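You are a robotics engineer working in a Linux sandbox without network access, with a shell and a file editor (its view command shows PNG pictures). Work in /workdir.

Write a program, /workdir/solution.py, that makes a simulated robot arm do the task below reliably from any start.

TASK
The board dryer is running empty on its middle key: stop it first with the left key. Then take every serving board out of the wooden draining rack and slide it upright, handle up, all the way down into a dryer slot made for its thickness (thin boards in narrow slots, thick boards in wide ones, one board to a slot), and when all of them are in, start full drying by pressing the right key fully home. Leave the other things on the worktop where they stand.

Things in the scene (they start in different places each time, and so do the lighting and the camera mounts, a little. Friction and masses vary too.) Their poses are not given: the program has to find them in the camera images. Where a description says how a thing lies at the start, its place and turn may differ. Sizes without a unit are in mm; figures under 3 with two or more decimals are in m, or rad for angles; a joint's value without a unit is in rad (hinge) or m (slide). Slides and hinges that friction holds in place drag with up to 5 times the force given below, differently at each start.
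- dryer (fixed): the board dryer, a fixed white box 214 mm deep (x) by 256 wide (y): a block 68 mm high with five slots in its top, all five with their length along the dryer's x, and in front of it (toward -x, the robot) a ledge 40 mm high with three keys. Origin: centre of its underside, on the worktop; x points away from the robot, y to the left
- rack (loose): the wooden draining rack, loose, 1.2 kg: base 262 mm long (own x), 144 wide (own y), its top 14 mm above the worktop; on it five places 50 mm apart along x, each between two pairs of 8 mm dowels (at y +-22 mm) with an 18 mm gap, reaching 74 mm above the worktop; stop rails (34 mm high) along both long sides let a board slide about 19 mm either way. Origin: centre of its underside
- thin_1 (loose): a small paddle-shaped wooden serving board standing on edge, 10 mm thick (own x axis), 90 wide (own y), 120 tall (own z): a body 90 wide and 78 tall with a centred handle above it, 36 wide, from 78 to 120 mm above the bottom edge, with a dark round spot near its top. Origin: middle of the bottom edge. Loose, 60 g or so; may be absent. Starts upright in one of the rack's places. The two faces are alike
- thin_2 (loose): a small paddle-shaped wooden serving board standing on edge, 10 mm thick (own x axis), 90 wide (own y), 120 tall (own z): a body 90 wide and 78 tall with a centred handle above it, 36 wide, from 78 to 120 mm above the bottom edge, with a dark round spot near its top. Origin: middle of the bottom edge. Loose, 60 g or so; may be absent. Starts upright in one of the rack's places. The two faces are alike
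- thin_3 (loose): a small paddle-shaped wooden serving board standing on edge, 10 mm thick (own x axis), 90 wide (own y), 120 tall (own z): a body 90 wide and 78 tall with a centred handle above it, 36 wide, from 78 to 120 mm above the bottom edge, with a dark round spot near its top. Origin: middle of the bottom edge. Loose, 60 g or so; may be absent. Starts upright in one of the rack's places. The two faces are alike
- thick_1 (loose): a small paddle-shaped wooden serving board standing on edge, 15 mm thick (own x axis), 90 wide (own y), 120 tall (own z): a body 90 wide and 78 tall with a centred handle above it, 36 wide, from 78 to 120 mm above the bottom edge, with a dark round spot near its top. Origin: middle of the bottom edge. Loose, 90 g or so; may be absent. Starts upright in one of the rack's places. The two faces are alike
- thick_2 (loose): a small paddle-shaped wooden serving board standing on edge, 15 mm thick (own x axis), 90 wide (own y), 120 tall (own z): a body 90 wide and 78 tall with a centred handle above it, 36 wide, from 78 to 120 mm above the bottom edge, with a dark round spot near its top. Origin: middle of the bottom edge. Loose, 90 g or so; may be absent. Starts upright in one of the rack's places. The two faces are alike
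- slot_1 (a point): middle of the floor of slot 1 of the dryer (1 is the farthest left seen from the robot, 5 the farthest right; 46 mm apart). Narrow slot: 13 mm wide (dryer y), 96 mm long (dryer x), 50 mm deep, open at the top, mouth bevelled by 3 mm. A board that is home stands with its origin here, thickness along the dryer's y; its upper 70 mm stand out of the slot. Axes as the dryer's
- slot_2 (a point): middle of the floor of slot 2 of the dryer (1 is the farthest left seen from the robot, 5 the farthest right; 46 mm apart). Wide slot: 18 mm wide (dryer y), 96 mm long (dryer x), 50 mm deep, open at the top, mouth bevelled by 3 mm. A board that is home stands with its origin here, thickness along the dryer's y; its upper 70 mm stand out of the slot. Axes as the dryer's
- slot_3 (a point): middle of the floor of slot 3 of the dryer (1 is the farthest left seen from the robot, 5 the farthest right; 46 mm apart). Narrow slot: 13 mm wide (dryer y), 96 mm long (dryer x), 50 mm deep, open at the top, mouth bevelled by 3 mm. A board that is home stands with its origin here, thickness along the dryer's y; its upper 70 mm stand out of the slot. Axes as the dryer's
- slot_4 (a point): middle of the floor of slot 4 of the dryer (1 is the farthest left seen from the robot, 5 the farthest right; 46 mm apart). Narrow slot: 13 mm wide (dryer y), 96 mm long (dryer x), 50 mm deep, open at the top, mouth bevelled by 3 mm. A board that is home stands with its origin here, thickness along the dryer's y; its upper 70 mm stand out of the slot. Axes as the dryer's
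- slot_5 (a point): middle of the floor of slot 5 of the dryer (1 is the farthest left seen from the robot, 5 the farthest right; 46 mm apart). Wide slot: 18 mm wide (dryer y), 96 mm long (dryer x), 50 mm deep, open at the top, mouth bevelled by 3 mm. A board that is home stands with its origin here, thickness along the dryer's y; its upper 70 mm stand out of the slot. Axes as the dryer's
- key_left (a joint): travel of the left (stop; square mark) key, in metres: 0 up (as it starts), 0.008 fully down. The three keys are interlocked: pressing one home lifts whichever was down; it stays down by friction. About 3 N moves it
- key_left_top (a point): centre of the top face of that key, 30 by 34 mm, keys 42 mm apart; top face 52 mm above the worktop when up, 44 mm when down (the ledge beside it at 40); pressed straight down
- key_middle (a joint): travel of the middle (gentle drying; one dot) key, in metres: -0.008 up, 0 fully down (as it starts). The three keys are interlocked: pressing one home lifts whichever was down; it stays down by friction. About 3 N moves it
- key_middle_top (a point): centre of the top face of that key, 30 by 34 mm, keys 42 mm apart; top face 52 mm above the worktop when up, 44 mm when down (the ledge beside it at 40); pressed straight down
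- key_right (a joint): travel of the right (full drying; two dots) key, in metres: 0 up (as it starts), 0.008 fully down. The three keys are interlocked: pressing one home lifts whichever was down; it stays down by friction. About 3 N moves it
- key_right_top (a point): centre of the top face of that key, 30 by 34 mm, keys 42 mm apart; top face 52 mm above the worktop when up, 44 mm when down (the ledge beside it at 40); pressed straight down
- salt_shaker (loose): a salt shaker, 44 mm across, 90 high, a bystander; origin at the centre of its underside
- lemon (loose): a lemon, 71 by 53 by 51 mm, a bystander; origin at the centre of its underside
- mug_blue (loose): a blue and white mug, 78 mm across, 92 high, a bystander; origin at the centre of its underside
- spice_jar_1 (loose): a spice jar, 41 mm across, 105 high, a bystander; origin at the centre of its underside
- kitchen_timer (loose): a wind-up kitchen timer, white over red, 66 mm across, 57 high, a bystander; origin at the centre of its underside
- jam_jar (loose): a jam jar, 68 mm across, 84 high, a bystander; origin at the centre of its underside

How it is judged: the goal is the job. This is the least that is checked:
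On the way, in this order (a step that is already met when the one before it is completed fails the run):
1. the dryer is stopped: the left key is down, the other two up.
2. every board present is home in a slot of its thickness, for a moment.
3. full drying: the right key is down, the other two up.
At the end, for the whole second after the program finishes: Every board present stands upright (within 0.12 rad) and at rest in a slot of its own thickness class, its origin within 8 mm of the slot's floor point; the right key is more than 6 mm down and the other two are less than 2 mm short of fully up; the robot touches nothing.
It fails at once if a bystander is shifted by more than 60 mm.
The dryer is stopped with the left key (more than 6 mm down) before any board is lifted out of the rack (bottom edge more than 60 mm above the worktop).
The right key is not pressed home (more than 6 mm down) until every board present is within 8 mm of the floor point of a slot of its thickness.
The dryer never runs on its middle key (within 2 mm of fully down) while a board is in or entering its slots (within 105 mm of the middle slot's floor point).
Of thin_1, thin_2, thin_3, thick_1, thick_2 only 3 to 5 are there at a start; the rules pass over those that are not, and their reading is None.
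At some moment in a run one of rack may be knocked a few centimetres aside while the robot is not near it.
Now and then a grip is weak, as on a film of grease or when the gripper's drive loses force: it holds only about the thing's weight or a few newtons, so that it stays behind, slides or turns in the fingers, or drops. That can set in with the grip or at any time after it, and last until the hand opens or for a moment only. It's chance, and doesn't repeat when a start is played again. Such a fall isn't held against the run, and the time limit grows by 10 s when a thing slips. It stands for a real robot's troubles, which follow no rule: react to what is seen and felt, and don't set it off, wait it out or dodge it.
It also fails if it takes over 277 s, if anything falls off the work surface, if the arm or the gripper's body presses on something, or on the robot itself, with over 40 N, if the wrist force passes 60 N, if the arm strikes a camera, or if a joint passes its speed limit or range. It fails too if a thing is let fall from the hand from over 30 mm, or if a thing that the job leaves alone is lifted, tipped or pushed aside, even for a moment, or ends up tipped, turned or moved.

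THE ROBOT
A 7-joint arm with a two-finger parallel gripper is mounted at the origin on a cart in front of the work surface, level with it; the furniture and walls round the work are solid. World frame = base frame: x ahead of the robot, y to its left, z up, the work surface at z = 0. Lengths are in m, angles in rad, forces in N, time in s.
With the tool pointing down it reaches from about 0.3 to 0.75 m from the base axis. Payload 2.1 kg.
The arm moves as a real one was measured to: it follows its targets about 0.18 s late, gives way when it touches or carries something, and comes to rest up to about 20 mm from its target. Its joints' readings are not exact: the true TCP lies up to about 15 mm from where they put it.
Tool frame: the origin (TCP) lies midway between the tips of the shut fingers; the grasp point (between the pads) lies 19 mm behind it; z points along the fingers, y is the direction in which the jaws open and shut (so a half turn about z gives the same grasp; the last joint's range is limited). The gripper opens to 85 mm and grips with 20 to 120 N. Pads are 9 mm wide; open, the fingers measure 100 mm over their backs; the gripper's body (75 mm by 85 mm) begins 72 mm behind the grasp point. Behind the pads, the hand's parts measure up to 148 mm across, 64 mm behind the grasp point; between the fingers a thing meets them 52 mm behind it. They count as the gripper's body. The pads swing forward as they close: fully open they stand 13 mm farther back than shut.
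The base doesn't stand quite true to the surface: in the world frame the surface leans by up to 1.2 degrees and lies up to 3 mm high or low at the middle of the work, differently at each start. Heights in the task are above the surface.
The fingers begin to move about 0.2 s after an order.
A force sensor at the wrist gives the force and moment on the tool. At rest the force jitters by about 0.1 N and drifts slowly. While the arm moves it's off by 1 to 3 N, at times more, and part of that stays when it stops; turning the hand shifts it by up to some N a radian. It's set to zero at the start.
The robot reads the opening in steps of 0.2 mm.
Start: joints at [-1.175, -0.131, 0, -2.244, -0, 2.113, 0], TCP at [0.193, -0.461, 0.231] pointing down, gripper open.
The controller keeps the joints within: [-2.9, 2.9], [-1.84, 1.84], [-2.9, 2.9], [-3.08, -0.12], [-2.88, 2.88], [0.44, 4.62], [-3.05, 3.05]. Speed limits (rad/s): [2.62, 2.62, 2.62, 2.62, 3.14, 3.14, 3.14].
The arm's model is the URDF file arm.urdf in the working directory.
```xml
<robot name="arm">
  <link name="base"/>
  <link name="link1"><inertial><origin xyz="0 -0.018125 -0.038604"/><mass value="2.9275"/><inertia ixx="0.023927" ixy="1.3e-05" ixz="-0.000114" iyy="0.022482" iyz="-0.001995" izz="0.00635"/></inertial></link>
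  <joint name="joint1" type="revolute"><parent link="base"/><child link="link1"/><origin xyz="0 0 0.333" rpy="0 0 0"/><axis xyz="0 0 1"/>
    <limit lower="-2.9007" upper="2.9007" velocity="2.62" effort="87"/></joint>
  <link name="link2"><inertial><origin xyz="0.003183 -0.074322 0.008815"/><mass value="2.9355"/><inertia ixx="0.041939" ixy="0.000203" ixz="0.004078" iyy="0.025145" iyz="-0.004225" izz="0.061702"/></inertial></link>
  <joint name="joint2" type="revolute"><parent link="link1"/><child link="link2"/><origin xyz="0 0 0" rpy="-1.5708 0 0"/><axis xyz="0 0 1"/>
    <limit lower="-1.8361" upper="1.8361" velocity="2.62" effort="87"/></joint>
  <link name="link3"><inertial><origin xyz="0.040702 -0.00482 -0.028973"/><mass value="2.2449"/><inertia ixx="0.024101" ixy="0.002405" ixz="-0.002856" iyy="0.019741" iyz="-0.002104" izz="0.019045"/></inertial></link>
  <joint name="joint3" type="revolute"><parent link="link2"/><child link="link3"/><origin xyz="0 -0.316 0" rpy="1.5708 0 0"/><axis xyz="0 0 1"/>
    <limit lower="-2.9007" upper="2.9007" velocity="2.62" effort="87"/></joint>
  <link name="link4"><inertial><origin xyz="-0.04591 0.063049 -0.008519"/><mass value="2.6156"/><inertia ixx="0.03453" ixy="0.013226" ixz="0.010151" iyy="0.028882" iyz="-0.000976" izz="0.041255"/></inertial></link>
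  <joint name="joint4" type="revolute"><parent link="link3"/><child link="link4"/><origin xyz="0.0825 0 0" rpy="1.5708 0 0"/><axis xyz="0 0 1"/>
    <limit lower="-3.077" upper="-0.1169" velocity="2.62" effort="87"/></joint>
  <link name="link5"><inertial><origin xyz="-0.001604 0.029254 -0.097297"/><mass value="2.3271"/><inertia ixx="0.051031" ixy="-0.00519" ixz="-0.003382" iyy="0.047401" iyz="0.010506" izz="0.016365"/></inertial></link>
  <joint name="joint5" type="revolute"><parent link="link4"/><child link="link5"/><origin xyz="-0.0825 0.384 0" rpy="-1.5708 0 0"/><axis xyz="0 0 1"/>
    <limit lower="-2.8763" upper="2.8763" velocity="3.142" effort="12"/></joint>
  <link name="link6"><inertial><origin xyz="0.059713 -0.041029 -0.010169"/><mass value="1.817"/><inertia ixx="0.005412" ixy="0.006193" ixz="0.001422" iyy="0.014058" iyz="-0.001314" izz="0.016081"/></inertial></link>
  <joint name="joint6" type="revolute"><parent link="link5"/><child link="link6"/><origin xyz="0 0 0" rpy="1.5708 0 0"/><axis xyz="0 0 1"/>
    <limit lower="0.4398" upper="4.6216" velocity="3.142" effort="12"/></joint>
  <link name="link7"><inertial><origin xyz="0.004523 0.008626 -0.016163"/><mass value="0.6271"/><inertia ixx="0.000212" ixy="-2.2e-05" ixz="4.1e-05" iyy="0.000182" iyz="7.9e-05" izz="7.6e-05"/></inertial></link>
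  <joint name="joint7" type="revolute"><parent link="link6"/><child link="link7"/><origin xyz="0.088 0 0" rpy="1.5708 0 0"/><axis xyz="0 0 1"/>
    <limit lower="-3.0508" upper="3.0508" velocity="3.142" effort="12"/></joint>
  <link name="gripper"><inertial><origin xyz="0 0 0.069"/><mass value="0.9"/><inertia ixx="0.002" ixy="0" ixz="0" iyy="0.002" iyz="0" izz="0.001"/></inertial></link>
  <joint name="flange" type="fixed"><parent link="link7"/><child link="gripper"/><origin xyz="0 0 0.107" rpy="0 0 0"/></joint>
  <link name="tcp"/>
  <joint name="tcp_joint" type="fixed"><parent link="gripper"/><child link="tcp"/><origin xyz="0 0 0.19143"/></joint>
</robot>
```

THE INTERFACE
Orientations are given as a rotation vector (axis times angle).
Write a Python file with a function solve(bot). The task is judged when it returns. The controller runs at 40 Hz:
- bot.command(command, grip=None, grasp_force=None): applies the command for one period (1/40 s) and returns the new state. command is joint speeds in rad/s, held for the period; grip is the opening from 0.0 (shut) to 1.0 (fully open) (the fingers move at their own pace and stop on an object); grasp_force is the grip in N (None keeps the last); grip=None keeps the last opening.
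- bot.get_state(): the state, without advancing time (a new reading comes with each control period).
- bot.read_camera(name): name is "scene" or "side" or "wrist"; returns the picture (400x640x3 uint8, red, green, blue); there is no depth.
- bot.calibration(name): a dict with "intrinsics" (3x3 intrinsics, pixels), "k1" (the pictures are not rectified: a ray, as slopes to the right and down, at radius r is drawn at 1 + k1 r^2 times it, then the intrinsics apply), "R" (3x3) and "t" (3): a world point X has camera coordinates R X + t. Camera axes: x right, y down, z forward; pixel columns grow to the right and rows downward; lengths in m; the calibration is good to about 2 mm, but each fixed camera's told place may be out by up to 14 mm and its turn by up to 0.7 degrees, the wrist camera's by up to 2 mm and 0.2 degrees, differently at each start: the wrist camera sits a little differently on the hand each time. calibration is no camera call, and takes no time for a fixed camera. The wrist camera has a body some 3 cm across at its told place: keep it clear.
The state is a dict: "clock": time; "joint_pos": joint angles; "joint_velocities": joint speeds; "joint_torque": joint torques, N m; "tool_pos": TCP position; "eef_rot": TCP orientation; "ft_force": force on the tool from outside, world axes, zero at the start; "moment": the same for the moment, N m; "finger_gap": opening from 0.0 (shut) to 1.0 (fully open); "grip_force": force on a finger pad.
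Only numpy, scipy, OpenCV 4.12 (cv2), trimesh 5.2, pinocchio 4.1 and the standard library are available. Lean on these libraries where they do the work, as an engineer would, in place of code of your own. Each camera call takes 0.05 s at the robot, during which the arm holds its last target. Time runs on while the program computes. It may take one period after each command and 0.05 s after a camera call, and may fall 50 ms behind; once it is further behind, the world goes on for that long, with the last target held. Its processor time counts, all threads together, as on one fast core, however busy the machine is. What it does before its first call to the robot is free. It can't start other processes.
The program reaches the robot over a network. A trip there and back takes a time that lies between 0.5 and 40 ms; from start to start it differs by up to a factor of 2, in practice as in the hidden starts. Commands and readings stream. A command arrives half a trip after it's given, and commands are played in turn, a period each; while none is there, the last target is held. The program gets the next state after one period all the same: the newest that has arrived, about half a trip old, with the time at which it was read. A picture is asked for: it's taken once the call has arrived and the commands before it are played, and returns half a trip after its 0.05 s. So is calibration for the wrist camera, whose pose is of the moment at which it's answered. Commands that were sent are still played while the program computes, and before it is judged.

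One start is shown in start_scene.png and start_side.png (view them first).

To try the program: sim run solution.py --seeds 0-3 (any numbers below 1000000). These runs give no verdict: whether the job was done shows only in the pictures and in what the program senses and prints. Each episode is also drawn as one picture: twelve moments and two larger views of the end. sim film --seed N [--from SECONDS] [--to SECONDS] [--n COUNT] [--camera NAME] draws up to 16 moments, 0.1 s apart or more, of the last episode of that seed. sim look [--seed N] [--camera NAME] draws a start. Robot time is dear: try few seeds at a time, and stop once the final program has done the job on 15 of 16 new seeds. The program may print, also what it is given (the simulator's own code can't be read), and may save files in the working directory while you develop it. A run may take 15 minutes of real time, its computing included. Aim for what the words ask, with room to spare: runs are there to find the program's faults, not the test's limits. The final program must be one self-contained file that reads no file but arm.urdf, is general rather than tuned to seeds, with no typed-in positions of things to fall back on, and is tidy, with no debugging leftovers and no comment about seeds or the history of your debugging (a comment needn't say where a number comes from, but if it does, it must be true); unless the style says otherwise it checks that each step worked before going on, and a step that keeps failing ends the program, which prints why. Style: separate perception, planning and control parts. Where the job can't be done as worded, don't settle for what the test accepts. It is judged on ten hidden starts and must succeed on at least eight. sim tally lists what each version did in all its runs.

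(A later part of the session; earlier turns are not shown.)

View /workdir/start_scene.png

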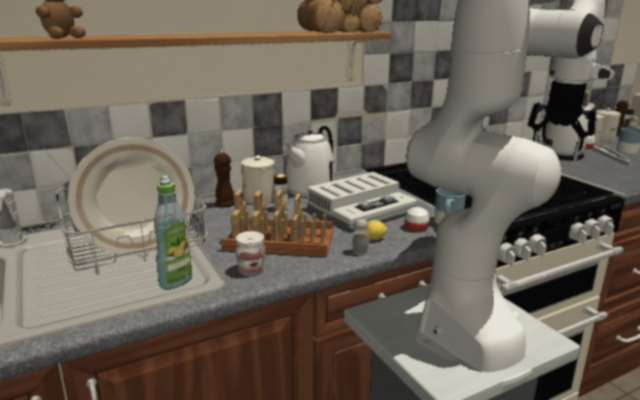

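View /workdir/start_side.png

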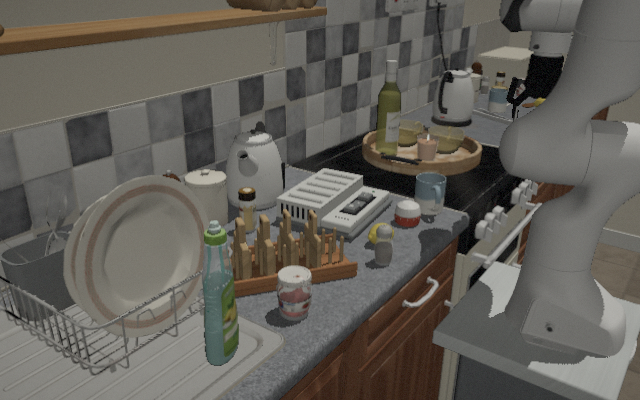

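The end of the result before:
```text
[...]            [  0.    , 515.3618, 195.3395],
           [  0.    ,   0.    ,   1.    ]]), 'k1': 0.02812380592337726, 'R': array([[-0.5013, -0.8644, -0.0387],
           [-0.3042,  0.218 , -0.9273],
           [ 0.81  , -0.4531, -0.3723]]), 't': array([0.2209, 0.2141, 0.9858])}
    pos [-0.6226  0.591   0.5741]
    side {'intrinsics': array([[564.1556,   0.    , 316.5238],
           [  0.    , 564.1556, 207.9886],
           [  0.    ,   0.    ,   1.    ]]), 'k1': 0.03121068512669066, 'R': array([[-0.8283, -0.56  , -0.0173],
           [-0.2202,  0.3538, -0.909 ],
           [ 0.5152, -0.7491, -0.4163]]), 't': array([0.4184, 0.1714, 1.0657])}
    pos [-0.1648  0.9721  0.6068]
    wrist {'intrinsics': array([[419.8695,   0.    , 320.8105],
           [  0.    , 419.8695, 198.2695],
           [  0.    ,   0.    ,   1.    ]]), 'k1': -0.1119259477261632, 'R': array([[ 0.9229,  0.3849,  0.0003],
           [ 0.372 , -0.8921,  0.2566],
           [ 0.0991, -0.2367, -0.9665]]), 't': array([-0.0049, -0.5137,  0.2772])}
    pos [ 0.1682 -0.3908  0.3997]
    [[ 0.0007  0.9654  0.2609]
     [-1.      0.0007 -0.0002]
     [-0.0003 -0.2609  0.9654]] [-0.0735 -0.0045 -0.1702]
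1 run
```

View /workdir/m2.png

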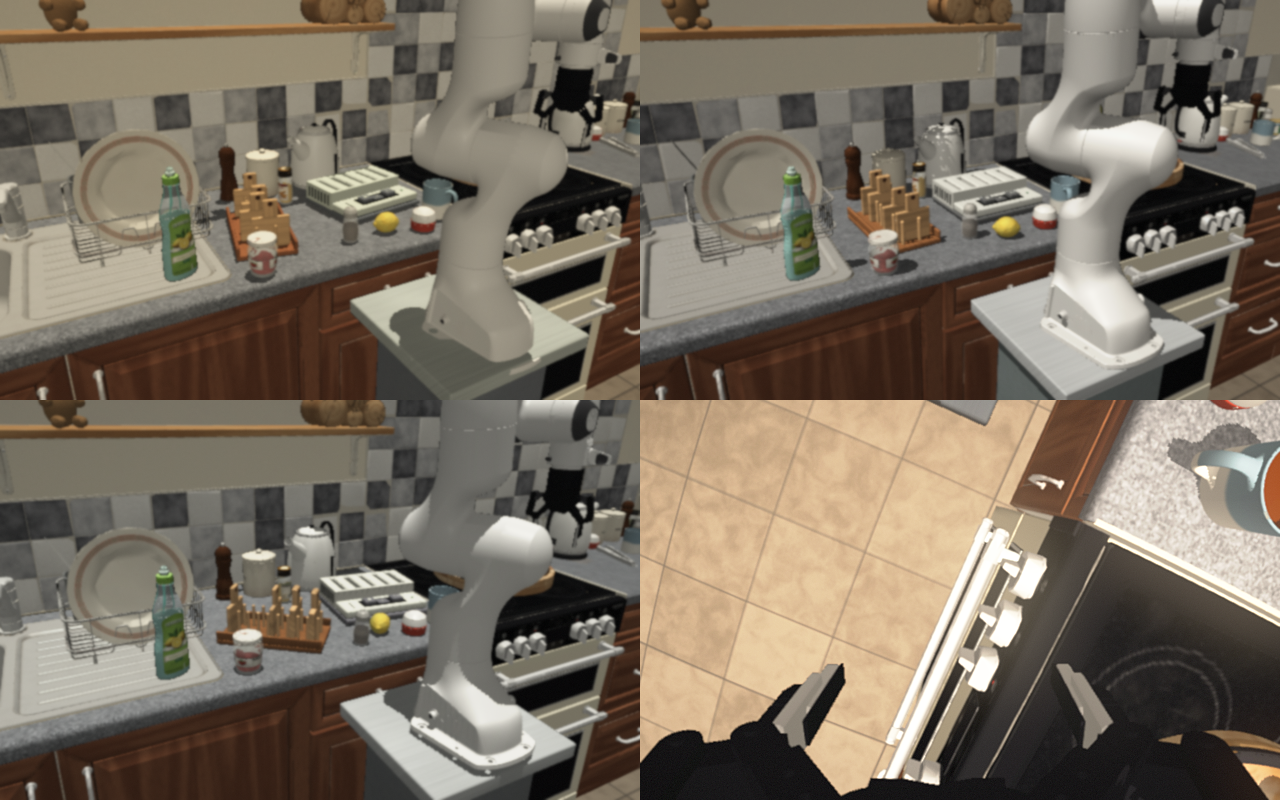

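```bash
cd /workdir; cat > g.py <<'E'
import numpy as np
K=np.array([[564.1556,0,316.5238],[0,564.1556,207.9886],[0,0,1]]);R=np.array([[-0.8283,-0.56,-0.0173],[-0.2202,0.3538,-0.909],[0.5152,-0.7491,-0.4163]]);c=np.array([-0.1648,0.9721,0.6068])
def g(u,v,z):
    d=R.T@np.linalg.solve(K,[u,v,1]);return c+d*(z-c[2])/d[2]
for n,p in dict(dry=(322,188,.068),key=(358,203,.05),rack=(285,275,.014),kettle=(255,205,0),bottle=(222,358,0),wine=(388,150,0.02),plate=(140,330,0),mug=(430,218,0),jam=(295,313,0),can=(207,175,.14)).items(): print(n,g(*p).round(3))
def h(u,v,x):
    d=R.T@np.linalg.solve(K,[u,v,1]);return c+d*(x-c[0])/d[0]
print(g(290,168,0))
print(h(320,12,.78),h(100,35,.78),h(388,62,g(388,150,.02)[0]),h(258,125,g(255,205,0)[0]))
E
python g.py
```

```text
dry [ 0.557 -0.103  0.068]
key [ 0.456 -0.107  0.05 ]
rack [0.442 0.207 0.014]
kettle [ 0.734 -0.05   0.   ]
bottle [0.387 0.452 0.   ]
wine [ 0.617 -0.574  0.02 ]
plate [0.561 0.475 0.   ]
mug [ 0.315 -0.219  0.   ]
jam [0.36  0.285 0.   ]
can [0.729 0.114 0.14 ]
[ 0.82001746 -0.32056236  0.        ]
[ 0.78       -0.43796518  0.44473846] [0.78       0.29791908 0.46944664] [ 0.61666505 -0.55257022  0.30028404] [ 0.73399216 -0.08209287  0.20843477]
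```

```bash
cd /workdir; mkdir -p d; cat >> g.py <<'E'
K2=np.array([[515.3618,0,324.8829],[0,515.3618,195.3395],[0,0,1]]);R2=np.array([[-0.5013,-0.8644,-0.0387],[-0.3042,0.218,-0.9273],[0.81,-0.4531,-0.3723]]);c2=np.array([-0.6226,0.591,0.5741])
def tri(a,b):
    d1=R.T@np.linalg.solve(K,[*a,1]);d2=R2.T@np.linalg.solve(K2,[*b,1])
    s=np.linalg.lstsq(np.c_[d1,-d2],c2-c,rcond=None)[0];return c+s[0]*d1,c2+s[1]*d2
print(tri((327,10),(391,35)), tri((216,224),(165,177)))
E
python g.py | tail -2
cat > p1.py <<'E'
import numpy as np, pinocchio as pin, pickle, cv2, time
from scipy.spatial.transform import Rotation as Ro
m=pin.buildModelFromUrdf('arm.urdf');dat=m.createData();F=m.getFrameId('tcp')
def fk(q):
    pin.framesForwardKinematics(m,dat,q);return dat.oMf[F].translation.copy(),dat.oMf[F].rotation.copy()
def ik(p,R,q):
    q=q.copy()
    for i in range(50):
        a,b=fk(q);e=np.r_[p-a,pin.log3(R@b.T)]
        if np.linalg.norm(e)<1e-6:break
        J=pin.computeFrameJacobian(m,dat,q,F,pin.LOCAL_WORLD_ALIGNED)
        c=[0,1,3,4,5,6]
        q[c]+=np.clip(np.linalg.solve(J[:,c].T@J[:,c]+1e-5*np.eye(6),J[:,c].T@e),-.3,.3)
    return q
def down(y): return Ro.from_euler('z',y).as_matrix()@np.diag([1,-1,-1.])
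def solve(bot):
    np.set_printoptions(precision=4,suppress=True)
    s=bot.get_state();qt=np.array(s['joint_pos']);log=[];shots=[]
    def step(v,**k):
        nonlocal s,qt
        s=bot.command(v,**k);qt=qt+v/40;log.append((qt.copy(),s))
    def go(p,y,T,hold=30,**k):
        q0=qt.copy();q1=ik(np.array(p),down(y),qt);n=int(T*40)
        for i in range(1,n+1):
            u=i/n;u=u**3*(10-15*u+6*u*u);step((q0+(q1-q0)*u-qt)*40,**k)
        for i in range(hold):step(np.zeros(7))
        print(p,y,(s['tool_pos']-fk(qt)[0])*1000,(s['joint_pos']-qt)*1000,s['ft_force'])
    def shot(n='wrist'):
        shots.append((n,bot.read_camera(n),bot.calibration(n),bot.get_state()))
    shot('side');shot('scene')
    go([.35,-.3,.28],-.7,1.5,0)
    go([.45,-.1,.26],0,1.5);shot()
    go([.45,.05,.28],0,1.5);shot()
    go([.45,.2,.26],0,1.5);shot()
    go([.47,.2,.22],-1.57,2);shot()
    go([.47,.2,.22],1.57,3);shot()
    go([.52,-.1,.17],0,2.5,grip=.4);shot()
    go([.52,-.1,.12],0,1.5,grip=0);shot()
    go([.45,-.1,.12],0,1.5);shot()
    for i in range(5): go([.45,-.1+.001*(i+1),.12],0,.3,20)
    for i in range(5): go([.45+.001*(i+1),-.095,.12],0,.3,20)
    pickle.dump((log,shots),open('d/s%d.pkl'%(time.time()*10%1e6),'wb'))
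E
sim run p1.py --seeds 0-1; ls d pics
```

```text
[ 0.78       -0.43796518  0.44473846] [0.78       0.29791908 0.46944664] [ 0.61666505 -0.55257022  0.30028404] [ 0.73399216 -0.08209287  0.20843477]
(array([ 0.76720037, -0.45499959,  0.44916082]), array([ 0.76623508, -0.45322614,  0.42739888])) (array([0.43606062, 0.38704044, 0.20501628]), array([0.43934031, 0.38141591, 0.2181112 ]))
seed 0: ran (32.84 s)
  peaks (forces smoothed over 0.04 s; joint_speed as a share of its limit): {'wrist_N': 0.99, 'joint_speed': 0.62}
  printed:
    [0.35, -0.3, 0.28] -0.7 [ 6.3951 -8.5502 -4.456 ] [-7.0584 29.27    2.2707 15.5816  0.0062 20.44    8.6296] [-1.1153  1.1499  0.4578]
    [0.45, -0.1, 0.26] 0 [ 0.455   2.186  -0.8509] [  1.6465   9.3414   3.4694   9.3085   0.0116 -10.2447  24.2676] [-3.9827 -1.7287 -0.1272]
    [0.45, 0.05, 0.28] 0 [ 6.4155  0.1817 -7.9604] [ -4.3237  18.9886   3.4699  -4.3019   0.0006  30.6163 -20.1296] [-3.8978 -1.6575 -0.2277]
    [0.45, 0.2, 0.26] 0 [-5.1942 -2.6932 -4.0445] [ -4.01   -10.7454   3.46   -21.0793   0.0059   6.0358 -19.9228] [-4.1021 -1.8735  0.0789]
    [0.47, 0.2, 0.22] -1.57 [-6.9055  0.0782 -3.3573] [  7.927   -7.8824  -2.4842 -16.0795   0.0049  -0.6514 -16.1604] [ 1.1979 -0.4409 -0.384 ]
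    [0.47, 0.2, 0.22] 1.57 [-6.0998  0.4275 -3.1017] [  7.9259  -7.884   -2.4824 -16.0707   0.0089   2.2711  24.4593] [-2.8209 -6.7265 -0.0953]
    [0.52, -0.1, 0.17] 0 [-5.6608  2.6011 -1.9668] [ 10.2341  -9.9378  -7.3496 -16.7029   0.0054   1.0228 -17.9162] [-3.914  -1.7318  0.0477]
    [0.52, -0.1, 0.12] 0 [ 0.0876  1.3816 -0.3747] [ 10.2335   5.142   -7.348    7.9154   0.0111 -10.6406 -17.8963] [-3.8312 -1.7738  0.0848]
    [0.45, -0.1, 0.12] 0 [ 4.2051  2.7724 -5.5913] [14.9884 30.6915 -7.3479 23.242   0.0092 -7.7529 10.7787] [-3.9224 -1.4079  0.124 ]
    [0.45, -0.099, 0.12] 0 [ 4.1128  1.7924 -5.6667] [12.8694 31.2879 -7.3471 23.753   0.0092 -7.8329  8.6644] [-3.7956 -1.3475 -0.1023]
    [0.45, -0.098, 0.12] 0 [ 3.9772  0.8182 -5.799 ] [10.7456 31.8782 -7.35   24.0736  0.0063 -7.7277  6.5473] [-3.9444 -1.6804  0.0689]
    [0.45, -0.097, 0.12] 0 [ 3.8492 -0.1499 -5.9213] [ 8.6286 32.4514 -7.3474 24.4021  0.0106 -7.6353  4.4194] [-3.8638 -1.3899  0.0084]
    [0.45, -0.096, 0.12] 0 [ 3.6795 -1.112  -5.9582] [ 6.5052 32.6681 -7.3464 24.5429  0.01   -7.6134  2.2992] [-3.8132 -1.5362 -0.0014]
    [0.45, -0.095, 0.12] 0 [ 3.5245 -1.8208 -5.9521] [ 4.3748 32.6574 -6.7883 24.5314  0.0092 -7.6199  0.1652] [-3.7615 -1.3551  0.0449]
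    [0.451, -0.095, 0.12] 0 [ 2.7264 -1.7603 -5.9033] [ 3.9269 29.9825 -6.5649 21.3503  0.0085 -6.4954 -0.2736] [-4.0177 -1.3631 -0.1201]
    [0.452, -0.095, 0.12] 0 [ 1.9311 -1.684  -5.8498] [ 3.4854 27.3009 -6.311  18.1692  0.0074 -5.3796 -0.7266] [-3.7507 -1.4384 -0.0561]
    [0.453, -0.095, 0.12] 0 [ 1.1336 -1.6082 -5.7996] [ 3.0376 24.6307 -6.0513 14.9866  0.007  -4.2617 -1.1707] [-3.886  -1.3563 -0.0395]
    [0.454, -0.095, 0.12] 0 [ 0.3389 -1.5336 -5.7483] [ 2.6016 21.9625 -5.8051 11.7997  0.0137 -3.1262 -1.6089] [-3.9437 -1.2876 -0.017 ]
    [0.455, -0.095, 0.12] 0 [-0.458  -1.4591 -5.6966] [ 2.1564 19.2936 -5.5465  8.6065  0.0109 -1.989  -2.0529] [-3.7096 -1.5858 -0.0951]
seed 1: ran (32.62 s)
  peaks (forces smoothed over 0.04 s; joint_speed as a share of its limit): {'wrist_N': 1.03, 'joint_speed': 0.62}
  printed:
    [0.35, -0.3, 0.28] -0.7 [ 6.5829 -8.1323 -4.3467] [-6.1301 28.7342  2.2743 15.3179  0.0061 20.2357  8.6346] [ 0.8299  2.1082 -0.0051]
    [0.45, -0.1, 0.26] 0 [ 0.4519  2.187  -0.8476] [  1.6471   9.3322   3.472    9.3088   0.0075 -10.2581  24.2729] [ 1.0099  3.0431 -0.0859]
    [0.45, 0.05, 0.28] 0 [ 6.4133  0.1815 -7.9584] [ -4.3289  18.9813   3.4735  -4.3037   0.0048  30.61   -20.1223] [0.8958 2.7479 0.1392]
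    [0.45, 0.2, 0.26] 0 [-5.1976 -2.6949 -4.0445] [ -4.0152 -10.7481   3.4641 -21.0797   0.0081   6.0229 -19.9132] [1.0343 2.9232 0.271 ]
    [0.47, 0.2, 0.22] -1.57 [-6.9036  0.0791 -3.3502] [  7.9246  -7.8943  -2.4833 -16.0767   0.0088  -0.6534 -16.1527] [-0.4499 -0.2291  0.1546]
    [0.47, 0.2, 0.22] 1.57 [-6.1037  0.4214 -3.101 ] [  7.9176  -7.894   -2.4815 -16.0776   0.0075   2.2573  24.4533] [-2.1499  4.8166  0.017 ]
    [0.52, -0.1, 0.17] 0 [-5.6624  2.6013 -1.9635] [ 10.2293  -9.9464  -7.3454 -16.7038   0.0068   1.0139 -17.9128] [0.8838 2.8444 0.0716]
    [0.52, -0.1, 0.12] 0 [ 0.0899  1.3828 -0.3697] [ 10.2321   5.1331  -7.3438   7.9162   0.0119 -10.6415 -17.8921] [ 0.866   2.8669 -0.0438]
    [0.45, -0.1, 0.12] 0 [ 4.2013  2.7751 -5.5917] [14.9879 30.6838 -7.3444 23.2323  0.0135 -7.7554 10.7889] [1.1321 2.8916 0.1021]
    [0.45, -0.099, 0.12] 0 [ 4.113   1.7946 -5.6638] [12.8718 31.2804 -7.3455 23.7526  0.0118 -7.8385  8.6724] [1.0899 2.9617 0.0246]
    [0.45, -0.098, 0.12] 0 [ 3.9791  0.822  -5.7919] [10.7468 31.8608 -7.3428 24.0727  0.0087 -7.7351  6.5481] [ 1.0918  2.8557 -0.0016]
    [0.45, -0.097, 0.12] 0 [ 3.8524 -0.1471 -5.9162] [ 8.6296 32.4437 -7.3422 24.4073  0.0146 -7.6419  4.4269] [1.2693 3.0207 0.086 ]
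    [0.45, -0.096, 0.12] 0 [ 3.6752 -1.1125 -5.9593] [ 6.5026 32.6651 -7.347  24.538   0.0105 -7.6203  2.3041] [0.9496 2.951  0.1013]
    [0.45, -0.095, 0.12] 0 [ 3.5239 -1.815  -5.948 ] [ 4.3789 32.6447 -6.782  24.5294  0.0156 -7.6318  0.1763] [ 1.1398  2.6334 -0.1642]
    [0.451, -0.095, 0.12] 0 [ 2.7229 -1.7593 -5.902 ] [ 3.9263 29.9764 -6.564  21.3497  0.0094 -6.5111 -0.273 ] [1.0432 2.6852 0.1077]
    [0.452, -0.095, 0.12] 0 [ 1.9307 -1.6829 -5.8477] [ 3.4823 27.2955 -6.3071 18.1697  0.0123 -5.3865 -0.7163] [1.0314 2.59   0.0501]
    [0.453, -0.095, 0.12] 0 [ 1.1346 -1.6073 -5.7966] [ 3.0381 24.625  -6.05   14.9888  0.0095 -4.2672 -1.1582] [1.1006 2.7191 0.0941]
    [0.454, -0.095, 0.12] 0 [ 0.3338 -1.5359 -5.7466] [ 2.5946 21.9509 -5.8046 11.7925  0.0117 -3.1369 -1.607 ] [ 1.0845  2.6505 -0.034 ]
    [0.455, -0.095, 0.12] 0 [-0.4618 -1.4593 -5.6949] [ 2.1552 19.2843 -5.5467  8.6023  0.0086 -2.0008 -2.0452] [0.9794 2.6295 0.0161]
seed 0 drawn, picture: /workdir/pics/film_3_0.png
seed 1 drawn, picture: /workdir/pics/film_3_1.png
2 run
d:
s146146.pkl
s146150.pkl

pics:
film_3_0.png
film_3_1.png
look_1.png
look_2.png
look_3.png
look_4.png
look_5.png
look_6.png
look_7.png
look_8.png
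look_9.png
```

```bash
cd /workdir; python -c "
import cv2,numpy as np,pickle
for k,f in enumerate(['s146146','s146150']):
  log,sh=pickle.load(open(f'd/{f}.pkl','rb'))
  a=[s[1][:,:,::-1] for s in sh[2:]]
  cv2.imwrite(f'm{k}.png',np.vstack([np.hstack(a[i:i+2]) for i in range(0,8,2)]))
  print(sh[2][2]['intrinsics'],sh[2][2]['k1'])
"
```

View /workdir/m0.png

View /workdir/m1.png

View /workdir/pics/film_3_0.png

```text
[[419.86946769   0.         320.81051249]
 [  0.         419.86946769 198.26945536]
 [  0.           0.           1.        ]] -0.1119259477261632
[[419.86946769   0.         320.81051249]
 [  0.         419.86946769 198.26945536]
 [  0.           0.           1.        ]] -0.1119259477261632
```

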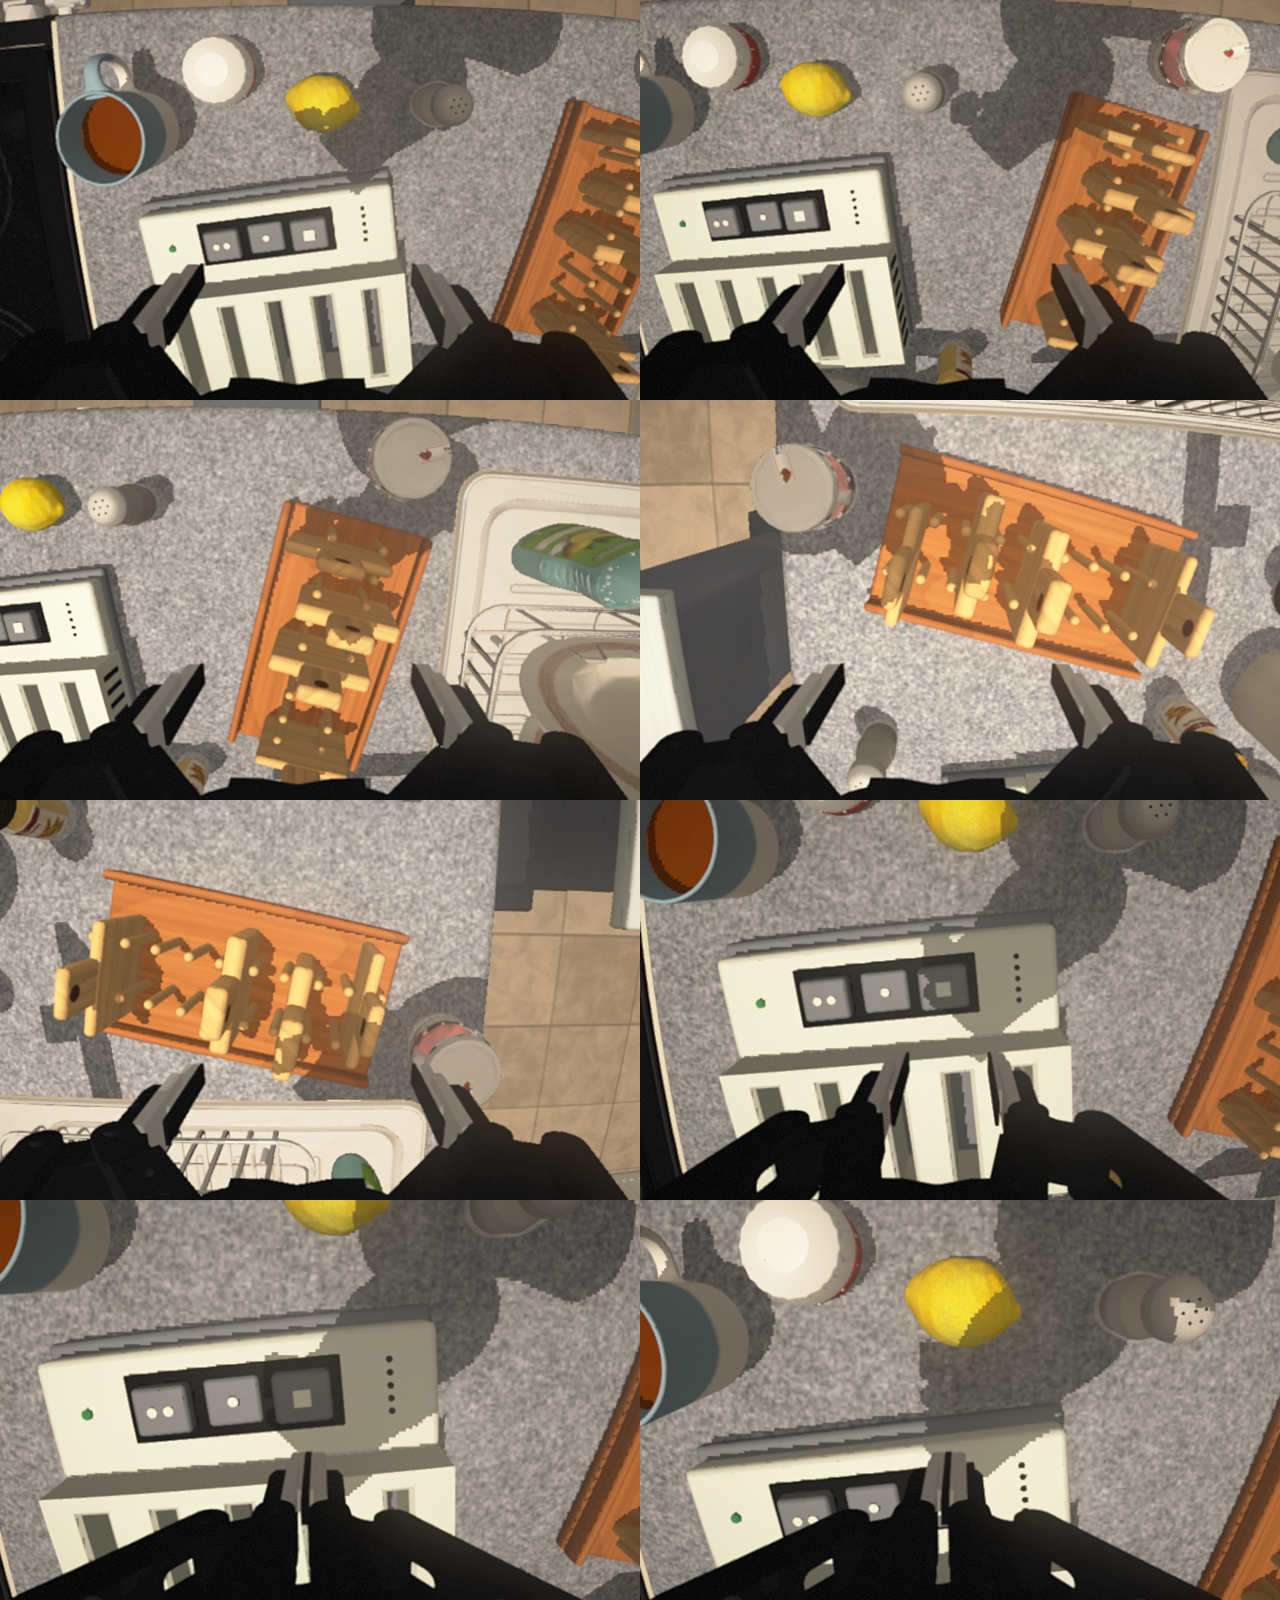

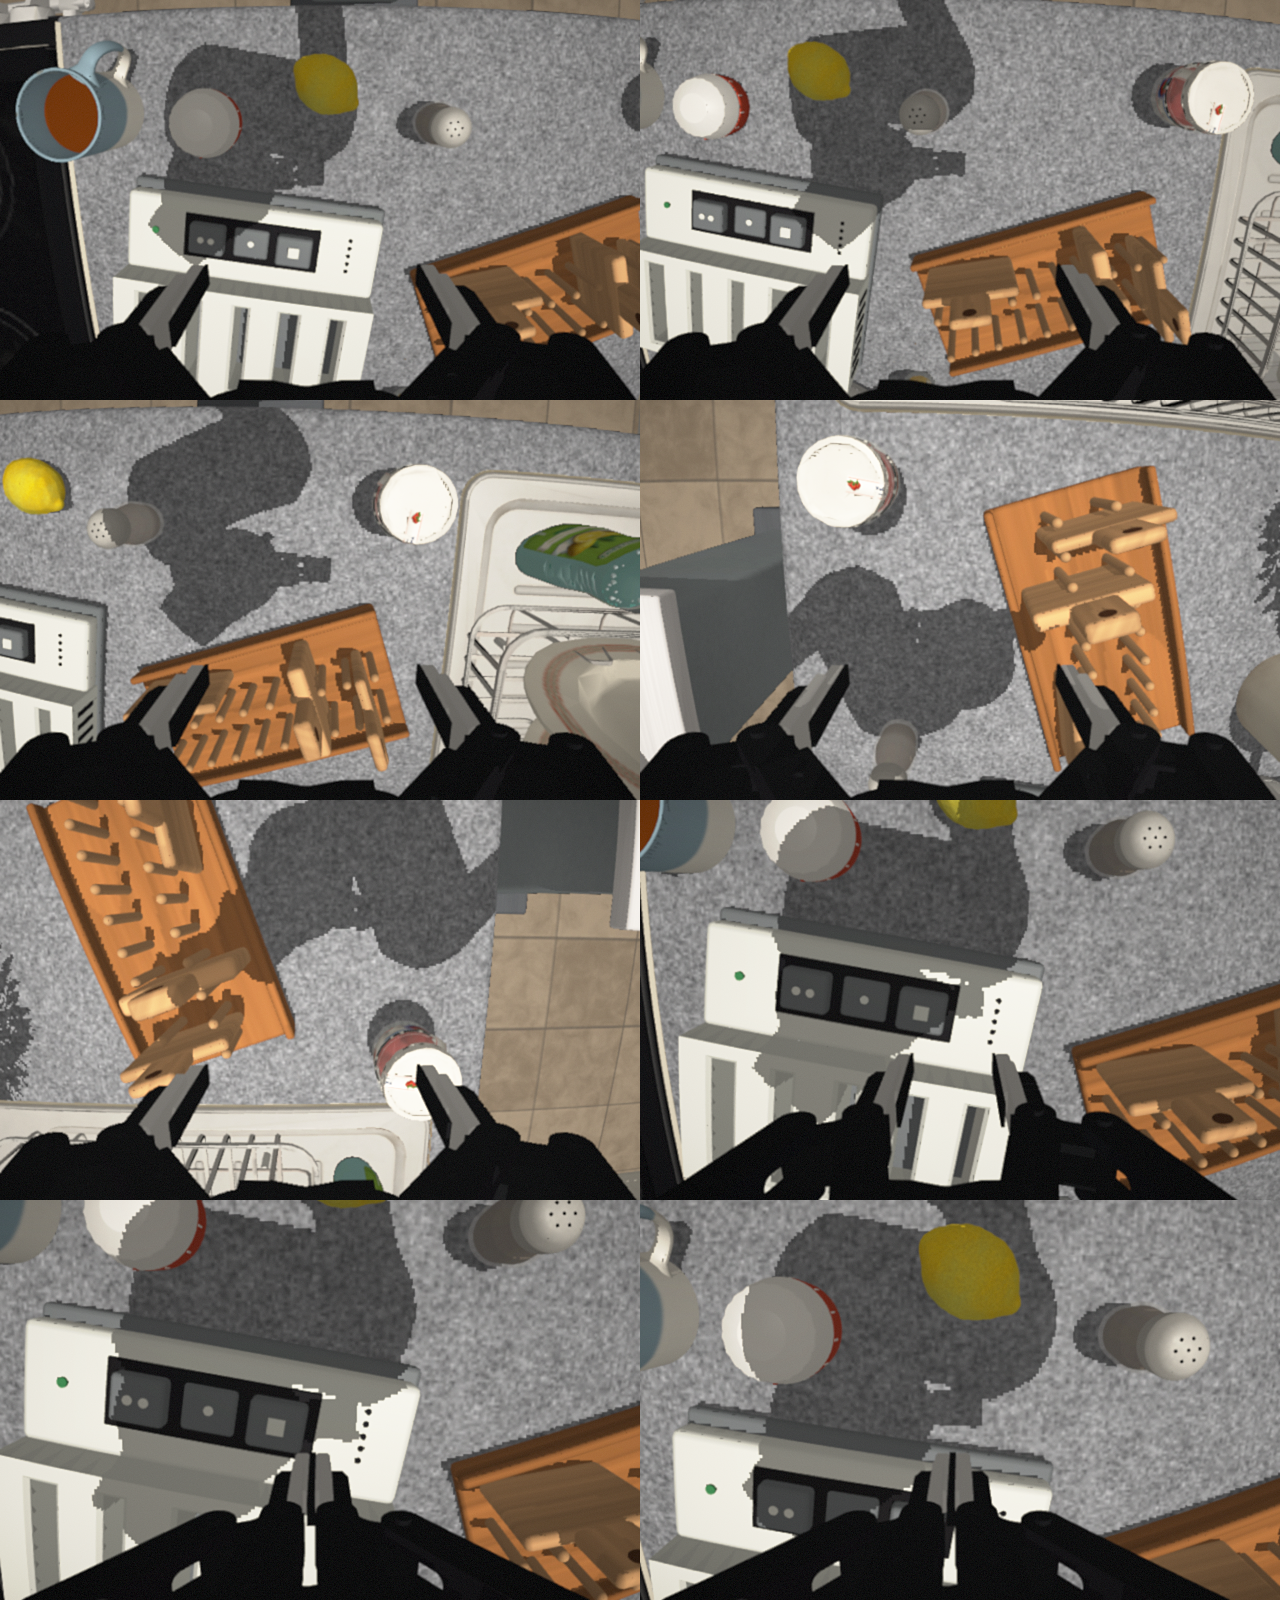

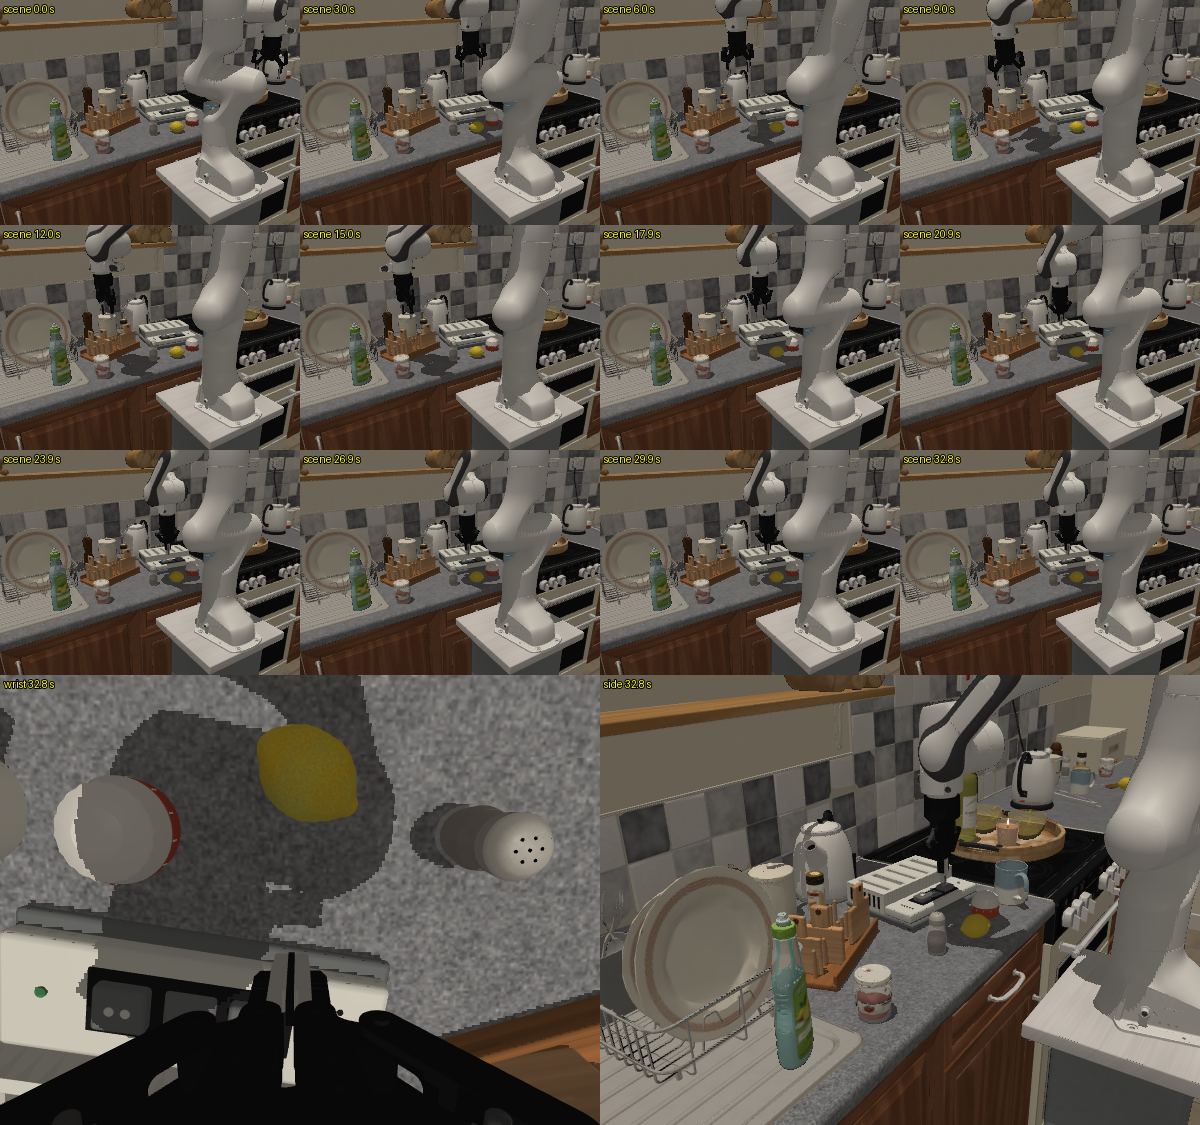

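```bash
cd /workdir; python -c "import matplotlib" ; cat > plot.py <<'E'
import cv2,numpy as np
def plot(t,rows,fn,W=1500,H=170):
    out=[]
    for name,ys in rows:
        im=np.full((H,W,3),255,np.uint8);lo=min(np.nanmin(y) for y in ys);hi=max(np.nanmax(y) for y in ys)+1e-9
        Y=lambda y:(H-8-(y-lo)/(hi-lo)*(H-16));X=lambda t_:(t_-t[0])/(t[-1]-t[0])*(W-1)
        st=max(1,int((t[-1]-t[0])/30))
        for s in range(int(t[0])+1,int(t[-1])+1,st):
            cv2.line(im,(int(X(s)),0),(int(X(s)),H),(230,230,230));cv2.putText(im,str(s),(int(X(s)),H-2),0,.35,(0,0,0))
        cv2.line(im,(0,int(Y(0))),(W,int(Y(0))),(150,150,150))
        for y,c in zip(ys,[(0,0,255),(0,160,0),(255,0,0),(0,0,0),(200,0,200),(0,160,200),(200,160,0)]):
            cv2.polylines(im,[np.c_[X(t),Y(y)].astype(np.int32)],0,c,1,cv2.LINE_AA)
        cv2.putText(im,f'{name} [{lo:.4g},{hi:.4g}]',(2,12),0,.45,(0,0,0));im[-1]=0;out.append(im)
    cv2.imwrite(fn,np.vstack(out))
E
python -c "
from plot import *
import pickle
log,sh=pickle.load(open('d/s146146.pkl','rb'))
t=np.array([s['clock'] for q,s in log]);qt=np.array([q for q,s in log]);q=np.array([s['joint_pos'] for q,s in log]);v=np.array([s['joint_velocities'] for q,s in log]);f=np.array([s['ft_force'] for q,s in log])
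plot(t,[(f'j{j+1}',[qt[:,j]-q[:,j],v[:,j]*.18]) for j in range(7)]+[('f',list(f.T))],'m.png')
print(q[-15:].std(0),v[-15:].std(0),np.diff(t)[:50])
for j in [0,1,3,5,6]:
  for d in range(0,5):
    e=qt[:len(q)-d,j]-q[d:,j];vv=v[d:,j];k=abs(vv)>.03
    A=np.c_[vv,np.sign(vv),np.ones(len(vv)),np.gradient(vv)*40][k];x=np.linalg.lstsq(A,e[k],rcond=None)[0];print(j,d,x.round(4),(A@x-e[k]).std().round(4))
g=np.array([s['finger_gap'] for q,s in log]);print(g[np.abs(np.gradient(g))>.003].round(2))
"
```

View /workdir/m.png

```text
[2.47557010e-06 2.96309454e-06 1.57032140e-05 3.13495402e-06
 2.54697242e-06 1.75606174e-05 2.75704417e-06] [0.0007234  0.00106459 0.00083378 0.00111202 0.00096832 0.00092017
 0.00087745] [0.025 0.025 0.025 0.025 0.025 0.025 0.025 0.025 0.025 0.025 0.025 0.025
 0.025 0.025 0.025 0.025 0.025 0.025 0.025 0.025 0.025 0.025 0.025 0.025
 0.025 0.025 0.025 0.025 0.025 0.025 0.025 0.025 0.025 0.025 0.025 0.025
 0.025 0.025 0.025 0.025 0.025 0.025 0.025 0.025 0.025 0.025 0.025 0.025
 0.025 0.025]
0 0 [ 0.1648  0.0117 -0.003   0.0189] 0.0018
0 1 [ 0.1448  0.0106 -0.003   0.015 ] 0.0017
0 2 [ 0.1239  0.0097 -0.003   0.0117] 0.0018
0 3 [ 0.102   0.009  -0.003   0.0088] 0.0019
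0 4 [ 0.0795  0.0085 -0.003   0.0064] 0.0019
1 0 [ 0.2361  0.0152 -0.0104  0.0288] 0.0059
1 1 [ 0.2203  0.0147 -0.0104  0.0248] 0.0057
1 2 [ 0.2032  0.0143 -0.0103  0.021 ] 0.0056
1 3 [ 0.1851  0.0139 -0.0103  0.0174] 0.0055
1 4 [ 0.1659  0.0136 -0.0102  0.0141] 0.0054
3 0 [0.2882 0.0147 0.0036 0.028 ] 0.0059
3 1 [0.2688 0.0146 0.0037 0.023 ] 0.0054
3 2 [0.2483 0.0146 0.0039 0.0183] 0.005
3 3 [0.2268 0.0146 0.0041 0.014 ] 0.0047
3 4 [0.2045 0.0145 0.0042 0.01  ] 0.0044
5 0 [ 0.1705  0.013  -0.009   0.0159] 0.0063
5 1 [ 0.1496  0.013  -0.0092  0.013 ] 0.0063
5 2 [ 0.128   0.013  -0.0093  0.0104] 0.0063
5 3 [ 0.106   0.013  -0.0095  0.008 ] 0.0063
5 4 [ 0.0835  0.0129 -0.0096  0.0059] 0.0063
6 0 [ 0.1982  0.0239 -0.0046  0.0146] 0.0041
6 1 [ 0.1741  0.0236 -0.0044  0.0102] 0.004
6 2 [ 0.1498  0.0234 -0.0043  0.0062] 0.004
6 3 [ 0.1252  0.0233 -0.0042  0.0028] 0.004
6 4 [ 0.1004  0.0233 -0.0041 -0.    ] 0.0041
[1.   0.99 0.96 0.92 0.87 0.83 0.78 0.74 0.7  0.65 0.61 0.57 0.52 0.48
 0.43 0.4  0.4  0.39 0.36 0.32 0.27 0.23 0.18 0.14 0.1  0.05 0.01 0.  ]
Traceback (most recent call last):
  File "<string>", line 1, in <module>
    import matplotlib
ModuleNotFoundError: No module named 'matplotlib'
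```

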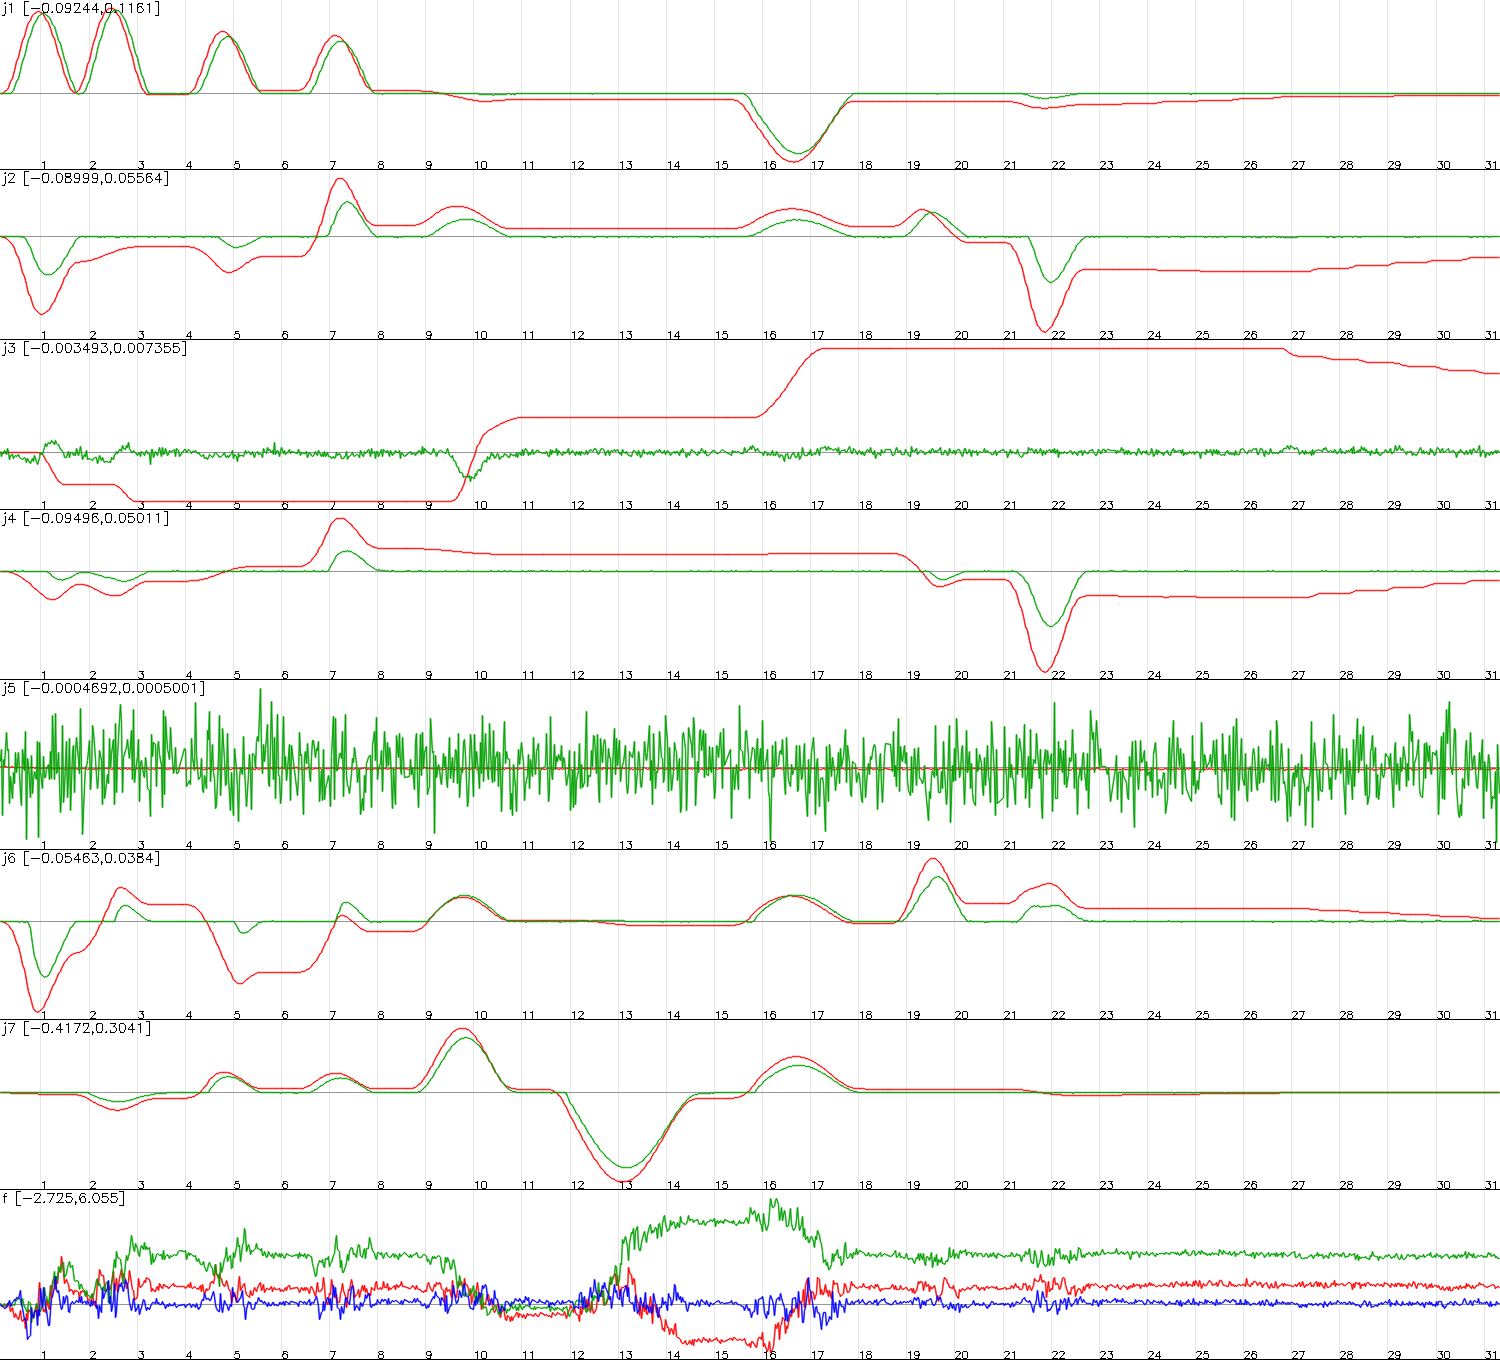

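```bash
cd /workdir; cat > fitdyn.py <<'E'
import pickle,numpy as np,pinocchio as pin,sys
from scipy.optimize import least_squares
from scipy.signal import savgol_filter
np.set_printoptions(precision=3,suppress=True,linewidth=150)
m=pin.buildModelFromUrdf('arm.urdf');dat=m.createData()
log,sh=pickle.load(open('d/s146146.pkl','rb'))
t=np.array([s['clock'] for q,s in log]);qt=np.array([q for q,s in log]);q=np.array([s['joint_pos'] for q,s in log]);v=np.array([s['joint_velocities'] for q,s in log]);tq=np.array([s['joint_torque'] for q,s in log])
a=savgol_filter(v,7,2,deriv=1,delta=.025,axis=0)
for fr in ['gripper','tcp']:
  F=m.getFrameId(fr)
  J=np.array([pin.computeFrameJacobian(m,dat,x,F,pin.LOCAL_WORLD_ALIGNED).copy() for x in q])
  Ma=np.array([pin.rnea(m,dat,x,y,z).copy()-pin.rnea(m,dat,x,0*y,0*z) for x,y,z in zip(q,v,a)])
  A=np.einsum('nki,nkj->nij',J[:,:3],J[:,:3]);B=np.einsum('nki,nkj->nij',J[:,3:],J[:,3:])
  k=abs(v)>.015
  for d in [0,1,2]:
    e=np.roll(qt,d,0)-q
    mv=lambda M,x:np.einsum('nij,nj->ni',M,x)
    def res(x):
        tau=np.array([40,30,50,25,35,25,10])*e+x[0]*mv(A,e)+x[1]*mv(B,e)-x[2]*mv(A,v)-x[3]*mv(B,v)-x[4:11]*v-x[25]*Ma-x[26]*a
        return (tau-x[11:18]*np.sign(v)-x[18:25])[k]
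    r=least_squares(res,np.zeros(27));x=r.x
    print(fr,d,r.fun.std(),x[:4],'D',x[4:11],'fc',x[11:18],'b',x[18:25],x[25:])
E
python fitdyn.py
```

```text
gripper 0 0.11453217457885446 [119.732   4.185  13.425   1.061] D [   7.891    7.303 -110.788    8.167  -87.932    3.841    1.767] fc [  0.686   0.723 -31.752   0.515 158.738   0.421   0.307] b [  -0.199   -0.529 -116.601    0.289  -34.293   -0.229   -0.029] [0.974 0.23 ]
gripper 1 0.09164312677770867 [205.609   6.505  25.064   1.35 ] D [  6.832   6.737  26.704   7.678 146.773   3.356   1.546] fc [  0.741   0.843  23.847   0.648 105.157   0.462   0.349] b [ -0.265  -0.73  122.879   0.446 -10.323  -0.225  -0.027] [1.084 0.183]
gripper 2 0.06779488396219036 [282.244   9.692  31.108   1.662] D [   5.908    6.375 -131.477    7.118    5.623    2.803    1.315] fc [  0.766   0.934 263.814   0.768  88.683   0.508   0.41 ] b [  -0.339   -0.914 -150.029    0.583   30.733   -0.221   -0.025] [1.087 0.13 ]
tcp 0 0.1059975663962717 [54.361  4.627  0.237  1.155] D [  8.419   7.103 -59.604   8.593 -45.901   4.243   1.762] fc [ 0.58   0.552 46.624  0.475 55.629  0.461  0.315] b [ -0.183  -0.365 -56.977   0.211 -37.95   -0.283  -0.028] [0.719 0.236]
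tcp 1 0.08833113076565635 [75.289  6.066  2.28   1.281] D [  7.664   6.648 -29.949   8.046   7.342   3.764   1.538] fc [  0.557   0.546 -53.142   0.528 123.302   0.5     0.34 ] b [ -0.216  -0.414   8.164   0.265 -20.433  -0.297  -0.026] [0.669 0.179]
tcp 2 0.0739514889352596 [90.211  7.407  2.434  1.323] D [   6.913    6.203 -106.45     7.483  -20.704    3.25     1.308] fc [  0.527   0.536 -57.723   0.567 -66.562   0.53    0.363] b [-0.244 -0.45  25.076  0.302 17.179 -0.308 -0.025] [0.594 0.119]
```

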